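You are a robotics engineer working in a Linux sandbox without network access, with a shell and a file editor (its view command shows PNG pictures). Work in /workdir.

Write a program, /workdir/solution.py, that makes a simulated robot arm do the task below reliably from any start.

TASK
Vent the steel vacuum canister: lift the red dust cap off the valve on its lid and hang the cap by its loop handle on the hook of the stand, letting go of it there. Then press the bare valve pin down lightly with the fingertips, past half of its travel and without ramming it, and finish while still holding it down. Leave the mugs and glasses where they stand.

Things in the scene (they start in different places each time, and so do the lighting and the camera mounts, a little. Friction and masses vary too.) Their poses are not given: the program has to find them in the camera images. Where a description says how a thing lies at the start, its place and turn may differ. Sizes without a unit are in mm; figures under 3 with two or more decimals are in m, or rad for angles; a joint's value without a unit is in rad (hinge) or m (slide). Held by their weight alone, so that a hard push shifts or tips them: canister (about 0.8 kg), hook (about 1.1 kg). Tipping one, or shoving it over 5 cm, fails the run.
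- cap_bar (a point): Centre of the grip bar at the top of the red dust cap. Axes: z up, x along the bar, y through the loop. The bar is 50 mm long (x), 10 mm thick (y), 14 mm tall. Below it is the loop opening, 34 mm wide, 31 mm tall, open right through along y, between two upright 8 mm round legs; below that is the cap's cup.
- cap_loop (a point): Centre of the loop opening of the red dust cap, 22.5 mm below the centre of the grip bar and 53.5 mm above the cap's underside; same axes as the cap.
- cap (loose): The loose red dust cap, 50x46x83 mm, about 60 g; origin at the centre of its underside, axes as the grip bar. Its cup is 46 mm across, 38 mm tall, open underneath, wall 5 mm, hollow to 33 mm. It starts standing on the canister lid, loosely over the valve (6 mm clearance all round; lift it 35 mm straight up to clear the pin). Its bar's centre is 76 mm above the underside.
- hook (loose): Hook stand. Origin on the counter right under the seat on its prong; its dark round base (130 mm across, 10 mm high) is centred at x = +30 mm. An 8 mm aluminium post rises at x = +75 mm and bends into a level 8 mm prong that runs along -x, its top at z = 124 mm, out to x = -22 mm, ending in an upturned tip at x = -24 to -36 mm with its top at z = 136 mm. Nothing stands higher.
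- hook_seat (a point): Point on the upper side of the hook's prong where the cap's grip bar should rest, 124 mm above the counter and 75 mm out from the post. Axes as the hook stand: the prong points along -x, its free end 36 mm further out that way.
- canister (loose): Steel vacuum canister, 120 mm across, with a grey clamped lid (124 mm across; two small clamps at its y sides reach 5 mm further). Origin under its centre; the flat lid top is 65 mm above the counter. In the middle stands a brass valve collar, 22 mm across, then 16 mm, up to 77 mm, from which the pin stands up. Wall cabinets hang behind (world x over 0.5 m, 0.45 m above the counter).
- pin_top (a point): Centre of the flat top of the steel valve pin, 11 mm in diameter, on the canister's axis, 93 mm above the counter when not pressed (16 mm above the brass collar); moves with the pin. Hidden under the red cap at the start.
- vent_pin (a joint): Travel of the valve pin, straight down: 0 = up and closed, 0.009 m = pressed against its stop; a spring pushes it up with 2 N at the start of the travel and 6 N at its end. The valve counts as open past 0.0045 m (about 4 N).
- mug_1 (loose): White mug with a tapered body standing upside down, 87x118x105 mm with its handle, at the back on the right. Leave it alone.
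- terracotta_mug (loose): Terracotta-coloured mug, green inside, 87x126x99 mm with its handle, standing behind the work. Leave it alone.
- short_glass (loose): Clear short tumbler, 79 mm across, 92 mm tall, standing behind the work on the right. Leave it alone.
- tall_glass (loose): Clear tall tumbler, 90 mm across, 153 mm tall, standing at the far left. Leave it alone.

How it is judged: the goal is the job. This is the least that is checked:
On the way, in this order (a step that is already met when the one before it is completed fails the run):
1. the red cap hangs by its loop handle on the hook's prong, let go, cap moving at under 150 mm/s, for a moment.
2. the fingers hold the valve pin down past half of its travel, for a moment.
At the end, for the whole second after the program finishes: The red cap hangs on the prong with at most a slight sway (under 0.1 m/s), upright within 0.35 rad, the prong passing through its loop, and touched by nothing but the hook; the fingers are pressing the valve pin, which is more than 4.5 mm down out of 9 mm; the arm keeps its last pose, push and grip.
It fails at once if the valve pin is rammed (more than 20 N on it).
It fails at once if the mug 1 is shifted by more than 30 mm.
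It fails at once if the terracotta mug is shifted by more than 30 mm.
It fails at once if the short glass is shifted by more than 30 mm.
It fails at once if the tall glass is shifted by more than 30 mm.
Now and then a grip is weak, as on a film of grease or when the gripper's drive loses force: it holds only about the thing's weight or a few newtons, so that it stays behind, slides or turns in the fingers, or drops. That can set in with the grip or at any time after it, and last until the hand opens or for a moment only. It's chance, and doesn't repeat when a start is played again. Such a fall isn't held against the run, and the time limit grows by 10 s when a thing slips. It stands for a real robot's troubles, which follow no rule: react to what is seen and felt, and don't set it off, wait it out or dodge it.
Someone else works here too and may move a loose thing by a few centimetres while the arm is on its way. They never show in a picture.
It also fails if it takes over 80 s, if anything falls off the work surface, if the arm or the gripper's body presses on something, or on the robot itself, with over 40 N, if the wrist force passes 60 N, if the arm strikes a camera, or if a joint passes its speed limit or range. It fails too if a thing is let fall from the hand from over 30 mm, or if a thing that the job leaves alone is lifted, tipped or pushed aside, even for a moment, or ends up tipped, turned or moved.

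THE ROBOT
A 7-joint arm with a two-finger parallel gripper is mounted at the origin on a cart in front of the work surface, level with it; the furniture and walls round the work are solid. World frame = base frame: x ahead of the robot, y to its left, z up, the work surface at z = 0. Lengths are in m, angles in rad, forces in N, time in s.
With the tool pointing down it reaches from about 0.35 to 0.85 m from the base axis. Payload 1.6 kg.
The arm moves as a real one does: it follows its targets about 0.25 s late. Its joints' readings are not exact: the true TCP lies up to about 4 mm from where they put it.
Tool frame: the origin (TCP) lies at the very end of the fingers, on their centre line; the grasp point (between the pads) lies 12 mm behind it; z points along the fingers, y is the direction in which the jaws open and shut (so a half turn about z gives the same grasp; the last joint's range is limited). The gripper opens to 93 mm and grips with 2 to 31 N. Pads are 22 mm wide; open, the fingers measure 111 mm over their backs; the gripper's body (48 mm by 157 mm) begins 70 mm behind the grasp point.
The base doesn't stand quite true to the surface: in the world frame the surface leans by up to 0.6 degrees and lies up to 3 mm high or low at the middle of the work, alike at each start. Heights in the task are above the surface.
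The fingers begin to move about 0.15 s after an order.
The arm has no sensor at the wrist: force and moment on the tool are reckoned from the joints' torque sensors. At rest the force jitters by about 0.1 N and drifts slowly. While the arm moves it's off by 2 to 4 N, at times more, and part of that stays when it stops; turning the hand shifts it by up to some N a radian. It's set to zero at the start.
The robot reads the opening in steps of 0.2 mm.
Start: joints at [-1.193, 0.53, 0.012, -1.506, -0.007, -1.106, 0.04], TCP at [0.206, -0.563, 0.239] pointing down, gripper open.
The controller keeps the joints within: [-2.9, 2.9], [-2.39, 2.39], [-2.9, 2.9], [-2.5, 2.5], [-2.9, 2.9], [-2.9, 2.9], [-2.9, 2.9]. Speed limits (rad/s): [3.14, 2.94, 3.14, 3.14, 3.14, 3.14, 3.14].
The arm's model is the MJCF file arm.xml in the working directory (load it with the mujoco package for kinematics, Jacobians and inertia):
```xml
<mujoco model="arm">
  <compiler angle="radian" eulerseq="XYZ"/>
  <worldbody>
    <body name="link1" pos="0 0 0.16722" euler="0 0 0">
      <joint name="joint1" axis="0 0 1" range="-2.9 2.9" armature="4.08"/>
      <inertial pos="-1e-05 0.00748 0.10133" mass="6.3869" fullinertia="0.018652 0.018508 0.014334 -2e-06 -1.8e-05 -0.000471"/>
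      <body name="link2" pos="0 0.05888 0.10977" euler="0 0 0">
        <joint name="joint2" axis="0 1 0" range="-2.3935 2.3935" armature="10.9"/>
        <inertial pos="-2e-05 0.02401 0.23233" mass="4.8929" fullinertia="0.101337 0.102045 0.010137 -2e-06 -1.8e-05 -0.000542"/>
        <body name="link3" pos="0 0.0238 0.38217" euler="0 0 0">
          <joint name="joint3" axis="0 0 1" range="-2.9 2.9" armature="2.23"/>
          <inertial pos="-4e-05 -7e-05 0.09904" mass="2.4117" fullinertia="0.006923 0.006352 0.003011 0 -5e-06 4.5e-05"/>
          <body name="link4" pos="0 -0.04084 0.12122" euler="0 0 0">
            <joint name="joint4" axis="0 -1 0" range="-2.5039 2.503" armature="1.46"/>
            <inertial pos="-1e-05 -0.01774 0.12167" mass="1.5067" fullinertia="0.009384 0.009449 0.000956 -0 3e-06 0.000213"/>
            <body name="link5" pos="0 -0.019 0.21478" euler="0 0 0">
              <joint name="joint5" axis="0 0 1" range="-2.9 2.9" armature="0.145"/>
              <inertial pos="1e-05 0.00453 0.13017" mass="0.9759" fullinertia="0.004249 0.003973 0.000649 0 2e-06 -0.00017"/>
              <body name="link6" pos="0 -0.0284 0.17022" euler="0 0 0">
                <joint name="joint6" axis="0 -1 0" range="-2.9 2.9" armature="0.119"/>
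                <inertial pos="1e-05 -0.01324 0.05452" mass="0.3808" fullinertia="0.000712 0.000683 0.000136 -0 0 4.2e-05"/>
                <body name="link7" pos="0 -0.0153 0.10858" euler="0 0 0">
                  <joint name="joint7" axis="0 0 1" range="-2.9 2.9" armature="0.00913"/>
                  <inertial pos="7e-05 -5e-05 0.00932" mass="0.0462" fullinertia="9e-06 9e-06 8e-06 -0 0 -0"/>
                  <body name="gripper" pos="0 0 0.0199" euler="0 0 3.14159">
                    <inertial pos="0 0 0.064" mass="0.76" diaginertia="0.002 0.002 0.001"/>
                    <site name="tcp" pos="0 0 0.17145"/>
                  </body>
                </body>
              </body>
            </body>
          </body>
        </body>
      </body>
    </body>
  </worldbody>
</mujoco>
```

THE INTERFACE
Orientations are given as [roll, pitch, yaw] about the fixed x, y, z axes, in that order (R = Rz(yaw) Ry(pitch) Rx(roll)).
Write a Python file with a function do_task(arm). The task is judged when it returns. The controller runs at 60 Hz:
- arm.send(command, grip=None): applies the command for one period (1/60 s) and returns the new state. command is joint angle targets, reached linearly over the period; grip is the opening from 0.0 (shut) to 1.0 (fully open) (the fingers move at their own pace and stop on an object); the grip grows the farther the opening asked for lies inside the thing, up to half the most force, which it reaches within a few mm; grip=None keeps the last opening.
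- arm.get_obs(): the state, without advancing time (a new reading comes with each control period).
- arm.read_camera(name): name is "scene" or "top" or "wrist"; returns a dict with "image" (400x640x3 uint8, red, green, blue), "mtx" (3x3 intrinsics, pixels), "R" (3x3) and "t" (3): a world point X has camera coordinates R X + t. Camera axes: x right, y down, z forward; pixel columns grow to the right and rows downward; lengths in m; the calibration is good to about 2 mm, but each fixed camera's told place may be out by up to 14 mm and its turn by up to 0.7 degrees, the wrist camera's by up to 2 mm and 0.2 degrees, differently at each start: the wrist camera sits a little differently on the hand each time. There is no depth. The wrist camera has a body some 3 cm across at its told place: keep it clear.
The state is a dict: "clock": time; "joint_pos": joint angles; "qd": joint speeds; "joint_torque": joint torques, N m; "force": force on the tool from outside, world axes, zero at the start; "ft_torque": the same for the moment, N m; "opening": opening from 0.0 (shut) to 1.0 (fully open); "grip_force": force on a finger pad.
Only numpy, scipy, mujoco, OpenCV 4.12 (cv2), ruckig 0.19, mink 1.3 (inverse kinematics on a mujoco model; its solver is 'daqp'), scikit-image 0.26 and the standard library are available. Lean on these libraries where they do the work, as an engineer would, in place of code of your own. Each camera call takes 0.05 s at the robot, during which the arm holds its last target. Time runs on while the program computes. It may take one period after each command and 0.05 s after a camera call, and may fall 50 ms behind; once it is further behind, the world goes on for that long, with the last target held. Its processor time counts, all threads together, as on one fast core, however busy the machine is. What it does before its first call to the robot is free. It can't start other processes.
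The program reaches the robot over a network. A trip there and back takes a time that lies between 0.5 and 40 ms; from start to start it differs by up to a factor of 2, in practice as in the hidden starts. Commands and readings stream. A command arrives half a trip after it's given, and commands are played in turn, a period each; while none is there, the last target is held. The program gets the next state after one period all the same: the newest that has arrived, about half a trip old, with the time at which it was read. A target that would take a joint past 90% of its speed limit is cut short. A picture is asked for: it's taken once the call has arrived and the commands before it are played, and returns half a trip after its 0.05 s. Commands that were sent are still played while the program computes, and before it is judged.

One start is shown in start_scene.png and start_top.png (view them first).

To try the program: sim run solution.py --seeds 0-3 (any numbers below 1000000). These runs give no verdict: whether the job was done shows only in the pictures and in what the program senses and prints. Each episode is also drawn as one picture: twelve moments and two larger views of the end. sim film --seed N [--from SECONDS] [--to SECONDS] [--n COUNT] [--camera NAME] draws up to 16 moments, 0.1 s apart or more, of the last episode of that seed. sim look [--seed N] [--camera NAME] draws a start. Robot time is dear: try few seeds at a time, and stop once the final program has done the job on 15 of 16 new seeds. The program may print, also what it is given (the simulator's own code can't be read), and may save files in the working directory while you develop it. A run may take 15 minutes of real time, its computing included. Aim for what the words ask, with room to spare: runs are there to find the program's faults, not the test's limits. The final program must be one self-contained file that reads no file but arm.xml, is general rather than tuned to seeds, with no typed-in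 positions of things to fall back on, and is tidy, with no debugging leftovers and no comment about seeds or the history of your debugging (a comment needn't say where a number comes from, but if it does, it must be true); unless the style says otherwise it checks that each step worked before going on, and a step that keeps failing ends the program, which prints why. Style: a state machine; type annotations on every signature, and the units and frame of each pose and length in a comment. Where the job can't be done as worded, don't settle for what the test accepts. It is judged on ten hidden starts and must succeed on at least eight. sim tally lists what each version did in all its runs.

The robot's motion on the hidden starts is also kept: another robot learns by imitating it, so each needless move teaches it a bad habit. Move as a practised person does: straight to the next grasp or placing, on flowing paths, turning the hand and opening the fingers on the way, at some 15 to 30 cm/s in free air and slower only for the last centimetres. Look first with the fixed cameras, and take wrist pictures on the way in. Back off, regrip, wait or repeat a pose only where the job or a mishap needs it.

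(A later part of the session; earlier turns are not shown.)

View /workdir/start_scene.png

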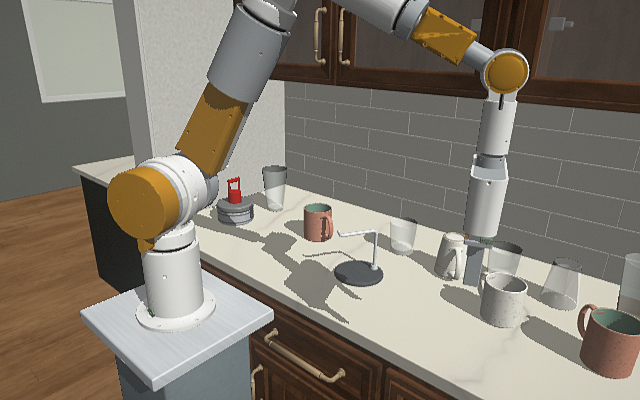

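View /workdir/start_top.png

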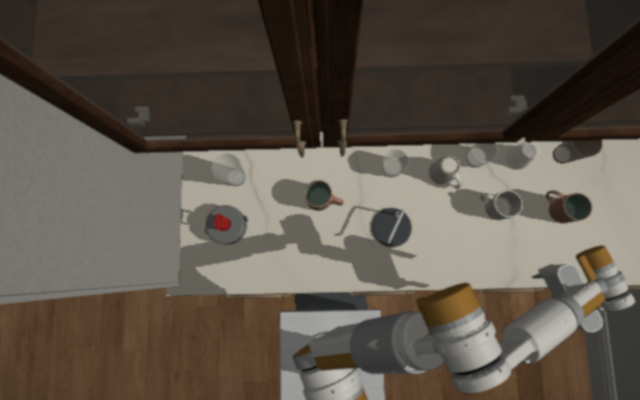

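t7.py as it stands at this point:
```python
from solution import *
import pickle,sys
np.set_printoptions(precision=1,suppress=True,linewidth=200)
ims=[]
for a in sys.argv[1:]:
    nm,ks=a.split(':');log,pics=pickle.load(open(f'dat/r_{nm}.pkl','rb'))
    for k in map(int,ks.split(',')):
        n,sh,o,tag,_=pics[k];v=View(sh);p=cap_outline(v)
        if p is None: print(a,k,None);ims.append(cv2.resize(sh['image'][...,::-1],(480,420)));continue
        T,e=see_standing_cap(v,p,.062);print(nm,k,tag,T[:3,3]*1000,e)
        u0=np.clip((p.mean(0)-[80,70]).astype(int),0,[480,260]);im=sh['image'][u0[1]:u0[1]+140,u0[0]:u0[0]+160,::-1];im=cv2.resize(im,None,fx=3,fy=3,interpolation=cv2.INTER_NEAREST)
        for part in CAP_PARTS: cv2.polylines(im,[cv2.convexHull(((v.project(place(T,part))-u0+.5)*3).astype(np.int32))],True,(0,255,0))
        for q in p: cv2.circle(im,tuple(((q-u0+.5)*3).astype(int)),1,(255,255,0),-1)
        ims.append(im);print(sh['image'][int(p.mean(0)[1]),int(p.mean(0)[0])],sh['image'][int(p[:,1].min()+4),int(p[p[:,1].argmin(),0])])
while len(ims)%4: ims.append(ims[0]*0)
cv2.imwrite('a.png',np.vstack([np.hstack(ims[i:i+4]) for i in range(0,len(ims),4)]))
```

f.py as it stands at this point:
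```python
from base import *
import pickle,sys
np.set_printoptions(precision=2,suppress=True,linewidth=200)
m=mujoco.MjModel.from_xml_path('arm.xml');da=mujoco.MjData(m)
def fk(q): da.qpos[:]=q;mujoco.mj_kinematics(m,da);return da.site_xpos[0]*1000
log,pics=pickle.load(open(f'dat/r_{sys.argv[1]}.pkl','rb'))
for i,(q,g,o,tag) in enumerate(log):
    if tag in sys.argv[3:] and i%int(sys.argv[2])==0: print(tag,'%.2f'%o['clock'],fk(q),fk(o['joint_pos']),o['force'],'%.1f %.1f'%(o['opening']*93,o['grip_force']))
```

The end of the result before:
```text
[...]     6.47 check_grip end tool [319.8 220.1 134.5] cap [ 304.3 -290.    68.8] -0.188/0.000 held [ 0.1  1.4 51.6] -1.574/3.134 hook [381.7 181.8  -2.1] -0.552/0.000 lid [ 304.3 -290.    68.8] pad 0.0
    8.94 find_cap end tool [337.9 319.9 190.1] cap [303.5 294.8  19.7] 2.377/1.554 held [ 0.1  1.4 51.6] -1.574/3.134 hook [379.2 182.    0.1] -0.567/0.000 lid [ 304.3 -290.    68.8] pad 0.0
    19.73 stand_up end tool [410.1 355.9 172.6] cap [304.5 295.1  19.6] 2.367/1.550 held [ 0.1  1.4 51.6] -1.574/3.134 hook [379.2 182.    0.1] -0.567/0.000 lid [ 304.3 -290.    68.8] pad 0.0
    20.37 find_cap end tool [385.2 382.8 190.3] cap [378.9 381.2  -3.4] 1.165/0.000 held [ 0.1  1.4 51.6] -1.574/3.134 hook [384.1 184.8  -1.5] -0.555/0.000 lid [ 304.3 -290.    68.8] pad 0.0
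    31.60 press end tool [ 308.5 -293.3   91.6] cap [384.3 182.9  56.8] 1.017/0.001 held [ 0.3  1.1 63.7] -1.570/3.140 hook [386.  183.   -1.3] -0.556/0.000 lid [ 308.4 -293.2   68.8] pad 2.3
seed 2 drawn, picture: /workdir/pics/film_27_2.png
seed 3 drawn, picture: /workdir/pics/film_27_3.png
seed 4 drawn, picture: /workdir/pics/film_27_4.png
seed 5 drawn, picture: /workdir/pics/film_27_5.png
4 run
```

```bash
cd /workdir; python t7.py 398153:8,9,10,11,12,13,14,15; python f.py 94dac3 3 stand_up | awk '$2>14.5 && $2<16.8' | cut -c1-110;  python f.py 94dac3 2 grip check_grip set_down | awk '$2>21.5 && $2<24.5' | cut -c1-120
```

View /workdir/a.png

```bash
cd /workdir; sim film --seed 2 --from 9 --to 19 --n 16
```

```text
398153 8 find_cap [449.9  29.   59.4] 2.6735905633924815
[53  9  7] [72 13 11]
398153 9 find_cap [457.3  12.8  27.1] 2.3991533936120595
[49  7  7] [70 13 12]
398153 10 find_cap [461.9  12.   58.3] 3.8720295053003397
[50  8  7] [102  20  18]
398153 11 reach [453.3  14.   -6.4] 0.7634194946723304
[53  9  8] [49  8  7]
398153 12 reach [452.4  12.8  -5.2] 1.9511739947570395
[53  9  8] [45  7  6]
398153 13 reach [445.1  10.6 -29.1] 2.1464897234335405
[51  8  7] [46  8  7]
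398153 14 find_cap [447.3  11.5 -21.4] 2.3921370108366307
[51  9  7] [49  8  8]
398153 15 find_cap [452.1  12.7  -8.9] 2.319366695012386
[51  8  8] [50  8  7]
stand_up 14.53 [345.89   1.66 153.38] [338.19   4.73 148.98] [-0.55 -0.59 -1.31] 45.5 15.4
stand_up 14.57 [346.5    0.96 154.01] [338.76   4.35 149.64] [-0.86  0.62 -0.57] 45.5 15.4
stand_up 14.62 [347.12   0.26 154.63] [339.38   3.99 150.38] [ 0.28  0.36 -0.82] 45.5 15.4
stand_up 14.68 [347.73  -0.45 155.25] [340.     3.59 151.08] [-0.23 -0.86 -1.59] 45.5 15.4
stand_up 14.72 [348.35  -1.15 155.87] [340.59   3.13 151.72] [ 0.06 -1.3  -2.53] 45.5 15.5
stand_up 14.78 [348.96  -1.85 156.5 ] [341.17   2.67 152.31] [-1.17  0.32 -2.5 ] 45.5 15.4
stand_up 14.82 [349.58  -2.56 157.12] [342.19   2.13 153.04] [-1.82 -2.   -2.2 ] 45.5 15.5
stand_up 14.88 [350.19  -3.26 157.74] [343.45   1.48 153.82] [-1.16 -1.55 -1.29] 45.5 15.5
stand_up 14.93 [350.81  -3.96 158.37] [344.33   0.92 154.49] [-1.7  -0.98 -2.03] 45.5 15.5
stand_up 14.97 [351.38  -4.62 158.95] [344.98   0.45 155.08] [-1.37 -0.41 -1.58] 45.5 15.5
stand_up 15.03 [351.86  -5.17 159.43] [345.59  -0.01 155.67] [-2.56 -1.   -1.86] 45.5 15.5
stand_up 15.07 [352.19  -5.54 159.47] [346.24  -0.53 156.25] [-2.25  0.46 -1.82] 45.5 15.5
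stand_up 15.12 [352.35  -5.73 158.35] [346.92  -1.19 156.77] [-3.46 -0.72 -1.72] 45.5 15.5
stand_up 15.18 [352.41  -5.8  155.37] [347.62  -2.   157.15] [-3.65 -1.33 -1.63] 45.5 15.5
stand_up 15.22 [352.42  -5.81 150.25] [348.37  -2.98 157.29] [-2.64 -0.99 -1.62] 45.5 15.5
stand_up 15.28 [352.42  -5.81 143.63] [349.2   -3.94 157.  ] [-2.07 -1.6  -2.38] 45.5 15.5
stand_up 15.32 [352.42  -5.81 136.25] [350.14  -4.8  156.01] [-2.13 -0.53 -1.14] 45.5 15.5
stand_up 15.38 [352.42  -5.81 128.75] [351.1   -5.45 154.01] [-1.21 -0.72 -0.5 ] 45.5 15.5
stand_up 15.43 [352.42  -5.81 121.25] [351.92  -5.69 150.92] [-0.37 -1.14  0.42] 45.5 15.5
stand_up 15.47 [352.42  -5.81 113.75] [352.56  -5.84 146.52] [-1.69 -1.11  2.  ] 45.5 15.5
stand_up 15.53 [352.42  -5.81 106.25] [353.01  -5.98 140.99] [-2.01 -0.91  0.36] 45.5 15.5
stand_up 15.57 [352.42  -5.81  98.75] [353.3   -6.   134.72] [-2.74 -1.07  0.4 ] 45.5 15.5
stand_up 15.62 [352.42  -5.81  91.25] [353.47  -5.98 127.94] [-1.99 -1.35 -0.66] 45.5 15.5
stand_up 15.68 [352.42  -5.81  83.75] [353.59  -5.97 120.87] [-0.95 -1.68 -0.83] 45.5 15.5
stand_up 15.72 [352.42  -5.81  76.25] [353.67  -5.96 113.63] [-1.67 -2.9  -1.12] 45.5 15.5
stand_up 15.78 [352.42  -5.81  68.75] [353.74  -5.95 106.3 ] [-1.79 -1.85 -1.43] 45.5 15.5
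stand_up 15.82 [352.42  -5.81  61.25] [353.8   -5.96  98.92] [-2.4  -0.34 -1.48] 45.5 15.5
stand_up 15.88 [352.42  -5.81  53.75] [353.84  -5.97  91.49] [-1.62 -0.37 -0.4 ] 45.5 15.5
stand_up 15.93 [352.42  -5.81  46.4 ] [353.89  -5.98  84.04] [-2.12 -0.14 -0.02] 45.5 15.5
stand_up 15.97 [352.42  -5.81  39.84] [353.92  -5.98  76.58] [-1.45 -1.52  0.44] 45.5 15.5
stand_up 16.02 [352.42  -5.81  34.7 ] [353.93  -5.98  69.09] [-2.02 -1.73  0.66] 45.5 15.5
stand_up 16.07 [352.42  -5.81  30.95] [353.82  -5.88  61.69] [-2.14 -1.74  0.02] 45.5 15.5
stand_up 16.12 [352.42  -5.81  28.31] [353.43  -5.59  54.57] [-1.94 -1.7  -0.61] 45.5 15.5
stand_up 16.18 [352.42  -5.81  26.55] [352.88  -5.16  48.03] [-0.51 -1.84 -0.49] 45.5 15.5
stand_up 16.23 [352.42  -5.81  25.05] [352.42  -4.82  42.31] [-0.33 -3.14 -1.05] 45.5 15.5
stand_up 16.27 [352.42  -5.81  23.55] [352.18  -4.63  37.57] [ 0.04 -3.09 -1.97] 45.5 15.5
stand_up 16.32 [352.42  -5.81  22.05] [352.1   -4.57  33.81] [-0.63 -2.13 -1.88] 45.5 15.5
stand_up 16.38 [352.42  -5.81  20.55] [352.16  -4.62  30.87] [-0.62 -2.17 -1.85] 45.5 15.5
stand_up 16.43 [352.42  -5.81  19.17] [352.36  -4.82  28.55] [-0.42 -1.78 -2.19] 45.5 15.5
stand_up 16.48 [352.42  -5.81  18.5 ] [352.58  -5.07  26.62] [-0.01 -1.88 -1.61] 45.5 15.5
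stand_up 16.52 [352.42  -5.81  18.43] [352.75  -5.36  24.86] [-0.15 -2.35 -1.69] 45.5 15.5
stand_up 16.57 [352.42  -5.81  18.43] [352.79  -5.57  23.22] [-0.86 -1.55 -1.08] 45.5 15.5
stand_up 16.62 [352.42  -5.81  18.43] [352.73  -5.68  21.81] [-1.2  -1.38 -1.59] 45.5 15.5
stand_up 16.68 [352.42  -5.81  18.43] [352.62  -5.7   20.71] [-0.72 -1.76 -1.6 ] 45.5 15.5
stand_up 16.73 [352.42  -5.81  18.43] [352.54  -5.7   19.96] [-0.82 -2.11 -1.71] 45.5 15.5
stand_up 16.77 [352.42  -5.81  18.43] [352.51  -5.73  19.48] [-1.03 -2.32 -1.7 ] 45.5 15.5
grip 22.00 [343.24 -10.56  60.24] [343.73  -9.09  66.3 ] [ 1.35 -1.12 -0.14] 74.0 0.0
grip 22.03 [343.34 -10.62  60.66] [343.5   -9.34  64.61] [ 0.78 -1.12 -0.04] 74.0 0.0
grip 22.07 [343.43 -10.68  61.03] [343.38  -9.57  63.41] [ 1.51 -1.21 -0.48] 74.0 0.0
grip 22.10 [343.48 -10.71  61.24] [343.38  -9.76  62.64] [ 1.32 -0.62  0.02] 74.0 0.0
grip 22.13 [343.48 -10.71  61.27] [343.45  -9.92  62.19] [ 1.39 -0.25  0.38] 74.0 0.0
grip 22.17 [343.48 -10.71  61.27] [343.58 -10.06  61.99] [ 0.96 -0.01  0.48] 74.0 0.0
grip 22.20 [343.48 -10.71  61.27] [343.74 -10.18  61.96] [0.9  0.48 0.59] 74.0 0.0
grip 22.23 [343.48 -10.71  61.27] [343.87 -10.27  61.95] [1.08 0.42 0.58] 71.8 0.0
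grip 22.27 [343.48 -10.71  61.27] [343.97 -10.35  61.94] [1.14 0.41 0.67] 65.8 0.0
grip 22.30 [343.48 -10.71  61.27] [344.04 -10.42  61.94] [1.07 0.46 0.62] 57.6 0.0
grip 22.33 [343.48 -10.71  61.27] [344.08 -10.47  61.94] [ 0.82 -0.17  0.89] 49.6 17.1
grip 22.37 [343.48 -10.71  61.3 ] [344.09 -10.5   61.93] [1.17 0.56 0.9 ] 49.6 15.5
grip 22.40 [343.48 -10.71  61.56] [344.08 -10.54  61.92] [1.2  0.42 1.08] 49.6 15.5
grip 22.43 [343.48 -10.71  62.27] [344.09 -10.57  61.92] [1.09 0.37 1.22] 49.6 15.5
grip 22.47 [343.48 -10.71  63.64] [344.09 -10.59  61.92] [1.08 0.37 1.51] 49.6 15.5
grip 22.50 [343.48 -10.71  65.89] [344.09 -10.61  61.91] [1.08 0.5  1.86] 49.6 15.5
grip 22.53 [343.48 -10.71  69.14] [344.09 -10.62  61.91] [1.13 0.32 1.33] 49.6 15.5
check_grip 22.57 [343.48 -10.71  71.14] [343.95 -10.64  61.93] [ 1.29 -0.17 -0.03] 49.8 4.9
check_grip 22.60 [343.48 -10.71  71.14] [343.42 -10.68  62.08] [ 1.   -0.66 -0.69] 49.8 1.7
check_grip 22.63 [343.48 -10.71  71.14] [342.65 -10.73  62.56] [ 1.01 -0.24 -0.61] 49.8 1.1
check_grip 22.67 [343.48 -10.71  71.14] [341.97 -10.77  63.48] [ 0.69 -0.17 -1.11] 49.8 1.0
check_grip 22.70 [343.48 -10.71  71.14] [341.77 -10.79  64.74] [ 0.96  0.16 -0.37] 49.8 1.0
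check_grip 22.73 [343.48 -10.71  71.14] [342.03 -10.78  66.15] [ 0.43 -0.18 -0.37] 49.8 1.0
check_grip 22.77 [343.48 -10.71  71.14] [342.51 -10.77  67.53] [ 0.01 -0.52 -0.22] 50.0 1.0
check_grip 22.87 [343.48 -10.71  71.14] [343.6  -10.73  70.27] [ 0.38  0.36 -0.57] 50.0 1.0
check_grip 22.90 [343.48 -10.71  71.14] [343.69 -10.73  70.66] [ 0.34  0.48 -0.43] 50.0 1.0
check_grip 22.93 [343.48 -10.71  71.14] [343.66 -10.73  70.84] [ 0.41  0.39 -0.35] 50.0 1.0
check_grip 22.97 [343.48 -10.71  71.14] [343.58 -10.73  70.91] [ 0.34  0.54 -0.41] 50.0 1.0
check_grip 23.00 [343.48 -10.71  71.14] [343.5  -10.74  70.92] [ 0.34  0.52 -0.28] 50.0 1.0
check_grip 23.03 [343.48 -10.71  71.14] [343.47 -10.74  70.94] [ 0.46  0.56 -0.26] 50.0 1.0
set_down 23.13 [343.51 -10.68  71.14] [343.39 -10.74  70.97] [ 0.28  0.45 -0.15] 50.0 1.0
set_down 23.23 [343.95 -10.17  71.18] [343.37 -10.74  70.98] [ 0.31  0.52 -0.14] 49.8 1.0
set_down 23.27 [344.28  -9.79  71.72] [343.39 -10.74  70.99] [ 0.3   0.53 -0.1 ] 49.8 1.0
set_down 23.30 [344.32  -9.74  72.72] [343.39 -10.74  70.99] [ 0.26  0.56 -0.06] 49.8 1.0
set_down 23.33 [344.32  -9.74  74.22] [343.37 -10.74  70.99] [ 0.27  0.57 -0.05] 50.0 1.0
set_down 23.37 [344.3   -9.74  77.85] [343.38 -10.73  70.99] [ 0.15  0.66 -0.09] 50.0 1.0
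set_down 23.46 [344.29  -9.75  80.57] [343.37 -10.52  71.7 ] [ 0.01  0.05 -0.17] 50.0 1.0
set_down 23.56 [344.28  -9.74  79.82] [343.67 -10.26  74.69] [ 0.02  0.51 -0.24] 49.6 15.5
set_down 23.59 [344.27  -9.74  78.56] [343.93 -10.18  75.96] [-0.33  0.76 -0.38] 49.6 15.5
set_down 23.62 [344.26  -9.73  77.23] [344.23 -10.11  77.17] [-0.09  0.99 -0.85] 49.6 15.5
set_down 23.66 [344.25  -9.73  75.89] [344.55 -10.05  78.2 ] [-0.3   0.72 -1.01] 49.6 15.5
set_down 23.69 [344.24  -9.72  74.56] [344.84  -9.99  78.9 ] [-0.42  0.65 -0.44] 49.6 15.5
set_down 23.73 [344.23  -9.72  73.24] [345.04  -9.94  79.21] [-0.42  0.41 -0.38] 49.6 15.5
set_down 23.76 [344.22  -9.71  72.09] [345.01  -9.9   79.14] [-0.96  0.44 -0.4 ] 49.6 15.5
set_down 23.79 [344.21  -9.71  71.33] [345.2   -9.87  78.79] [-0.98  0.26  0.04] 49.6 15.5
set_down 23.82 [344.21  -9.71  71.01] [345.59  -9.83  78.17] [-0.49  0.21  1.03] 49.6 15.5
set_down 23.86 [344.21  -9.71  70.96] [345.8   -9.8   77.27] [0.28 0.34 1.53] 49.6 15.5
set_down 23.89 [344.21  -9.71  70.96] [345.71  -9.79  76.18] [0.23 0.45 1.84] 49.6 15.5
set_down 23.93 [344.21  -9.71  70.96] [345.37  -9.79  75.01] [0.27 0.88 1.49] 49.6 15.5
set_down 23.96 [344.21  -9.71  70.96] [345.08  -9.82  73.95] [ 0.5   2.06 22.54] 49.6 15.5
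set_down 23.99 [344.21  -9.71  70.96] [345.37  -9.88  73.34] [-0.53  2.87 31.07] 49.6 15.6
set_down 24.02 [344.21  -9.71  70.96] [345.43  -9.89  73.  ] [-1.14  2.73 31.05] 49.6 15.6
set_down 24.06 [344.21  -9.71  70.96] [345.51  -9.91  72.8 ] [-2.    1.91 30.32] 49.6 15.6
set_down 24.09 [344.21  -9.71  70.96] [345.57  -9.94  72.71] [-2.79  2.83 33.42] 49.6 15.6
set_down 24.12 [344.21  -9.71  70.96] [345.59  -9.95  72.66] [-2.99  2.66 32.89] 49.6 15.6
set_down 24.16 [344.21  -9.71  70.96] [345.74  -9.93  72.37] [0.38 1.64 1.52] 51.8 0.0
set_down 24.19 [344.21  -9.71  70.96] [345.58  -9.92  71.99] [1.12 1.53 1.75] 58.0 0.0
```

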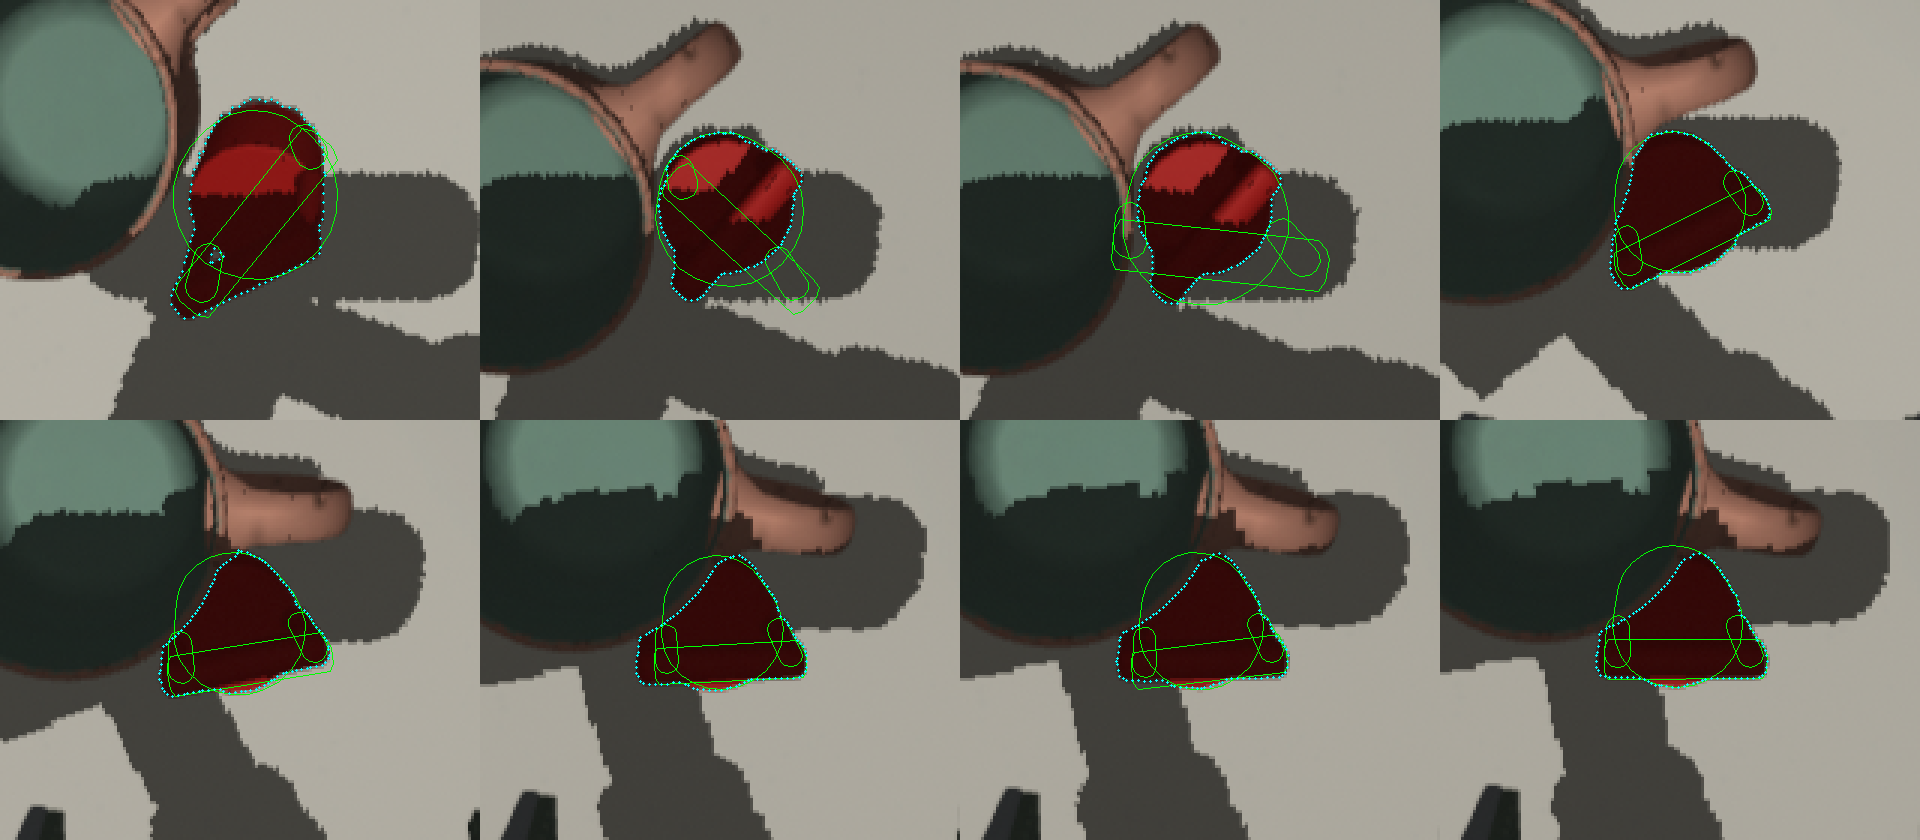

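```text
picture: /workdir/pics/part_0_2.png
```

View /workdir/pics/part_0_2.png

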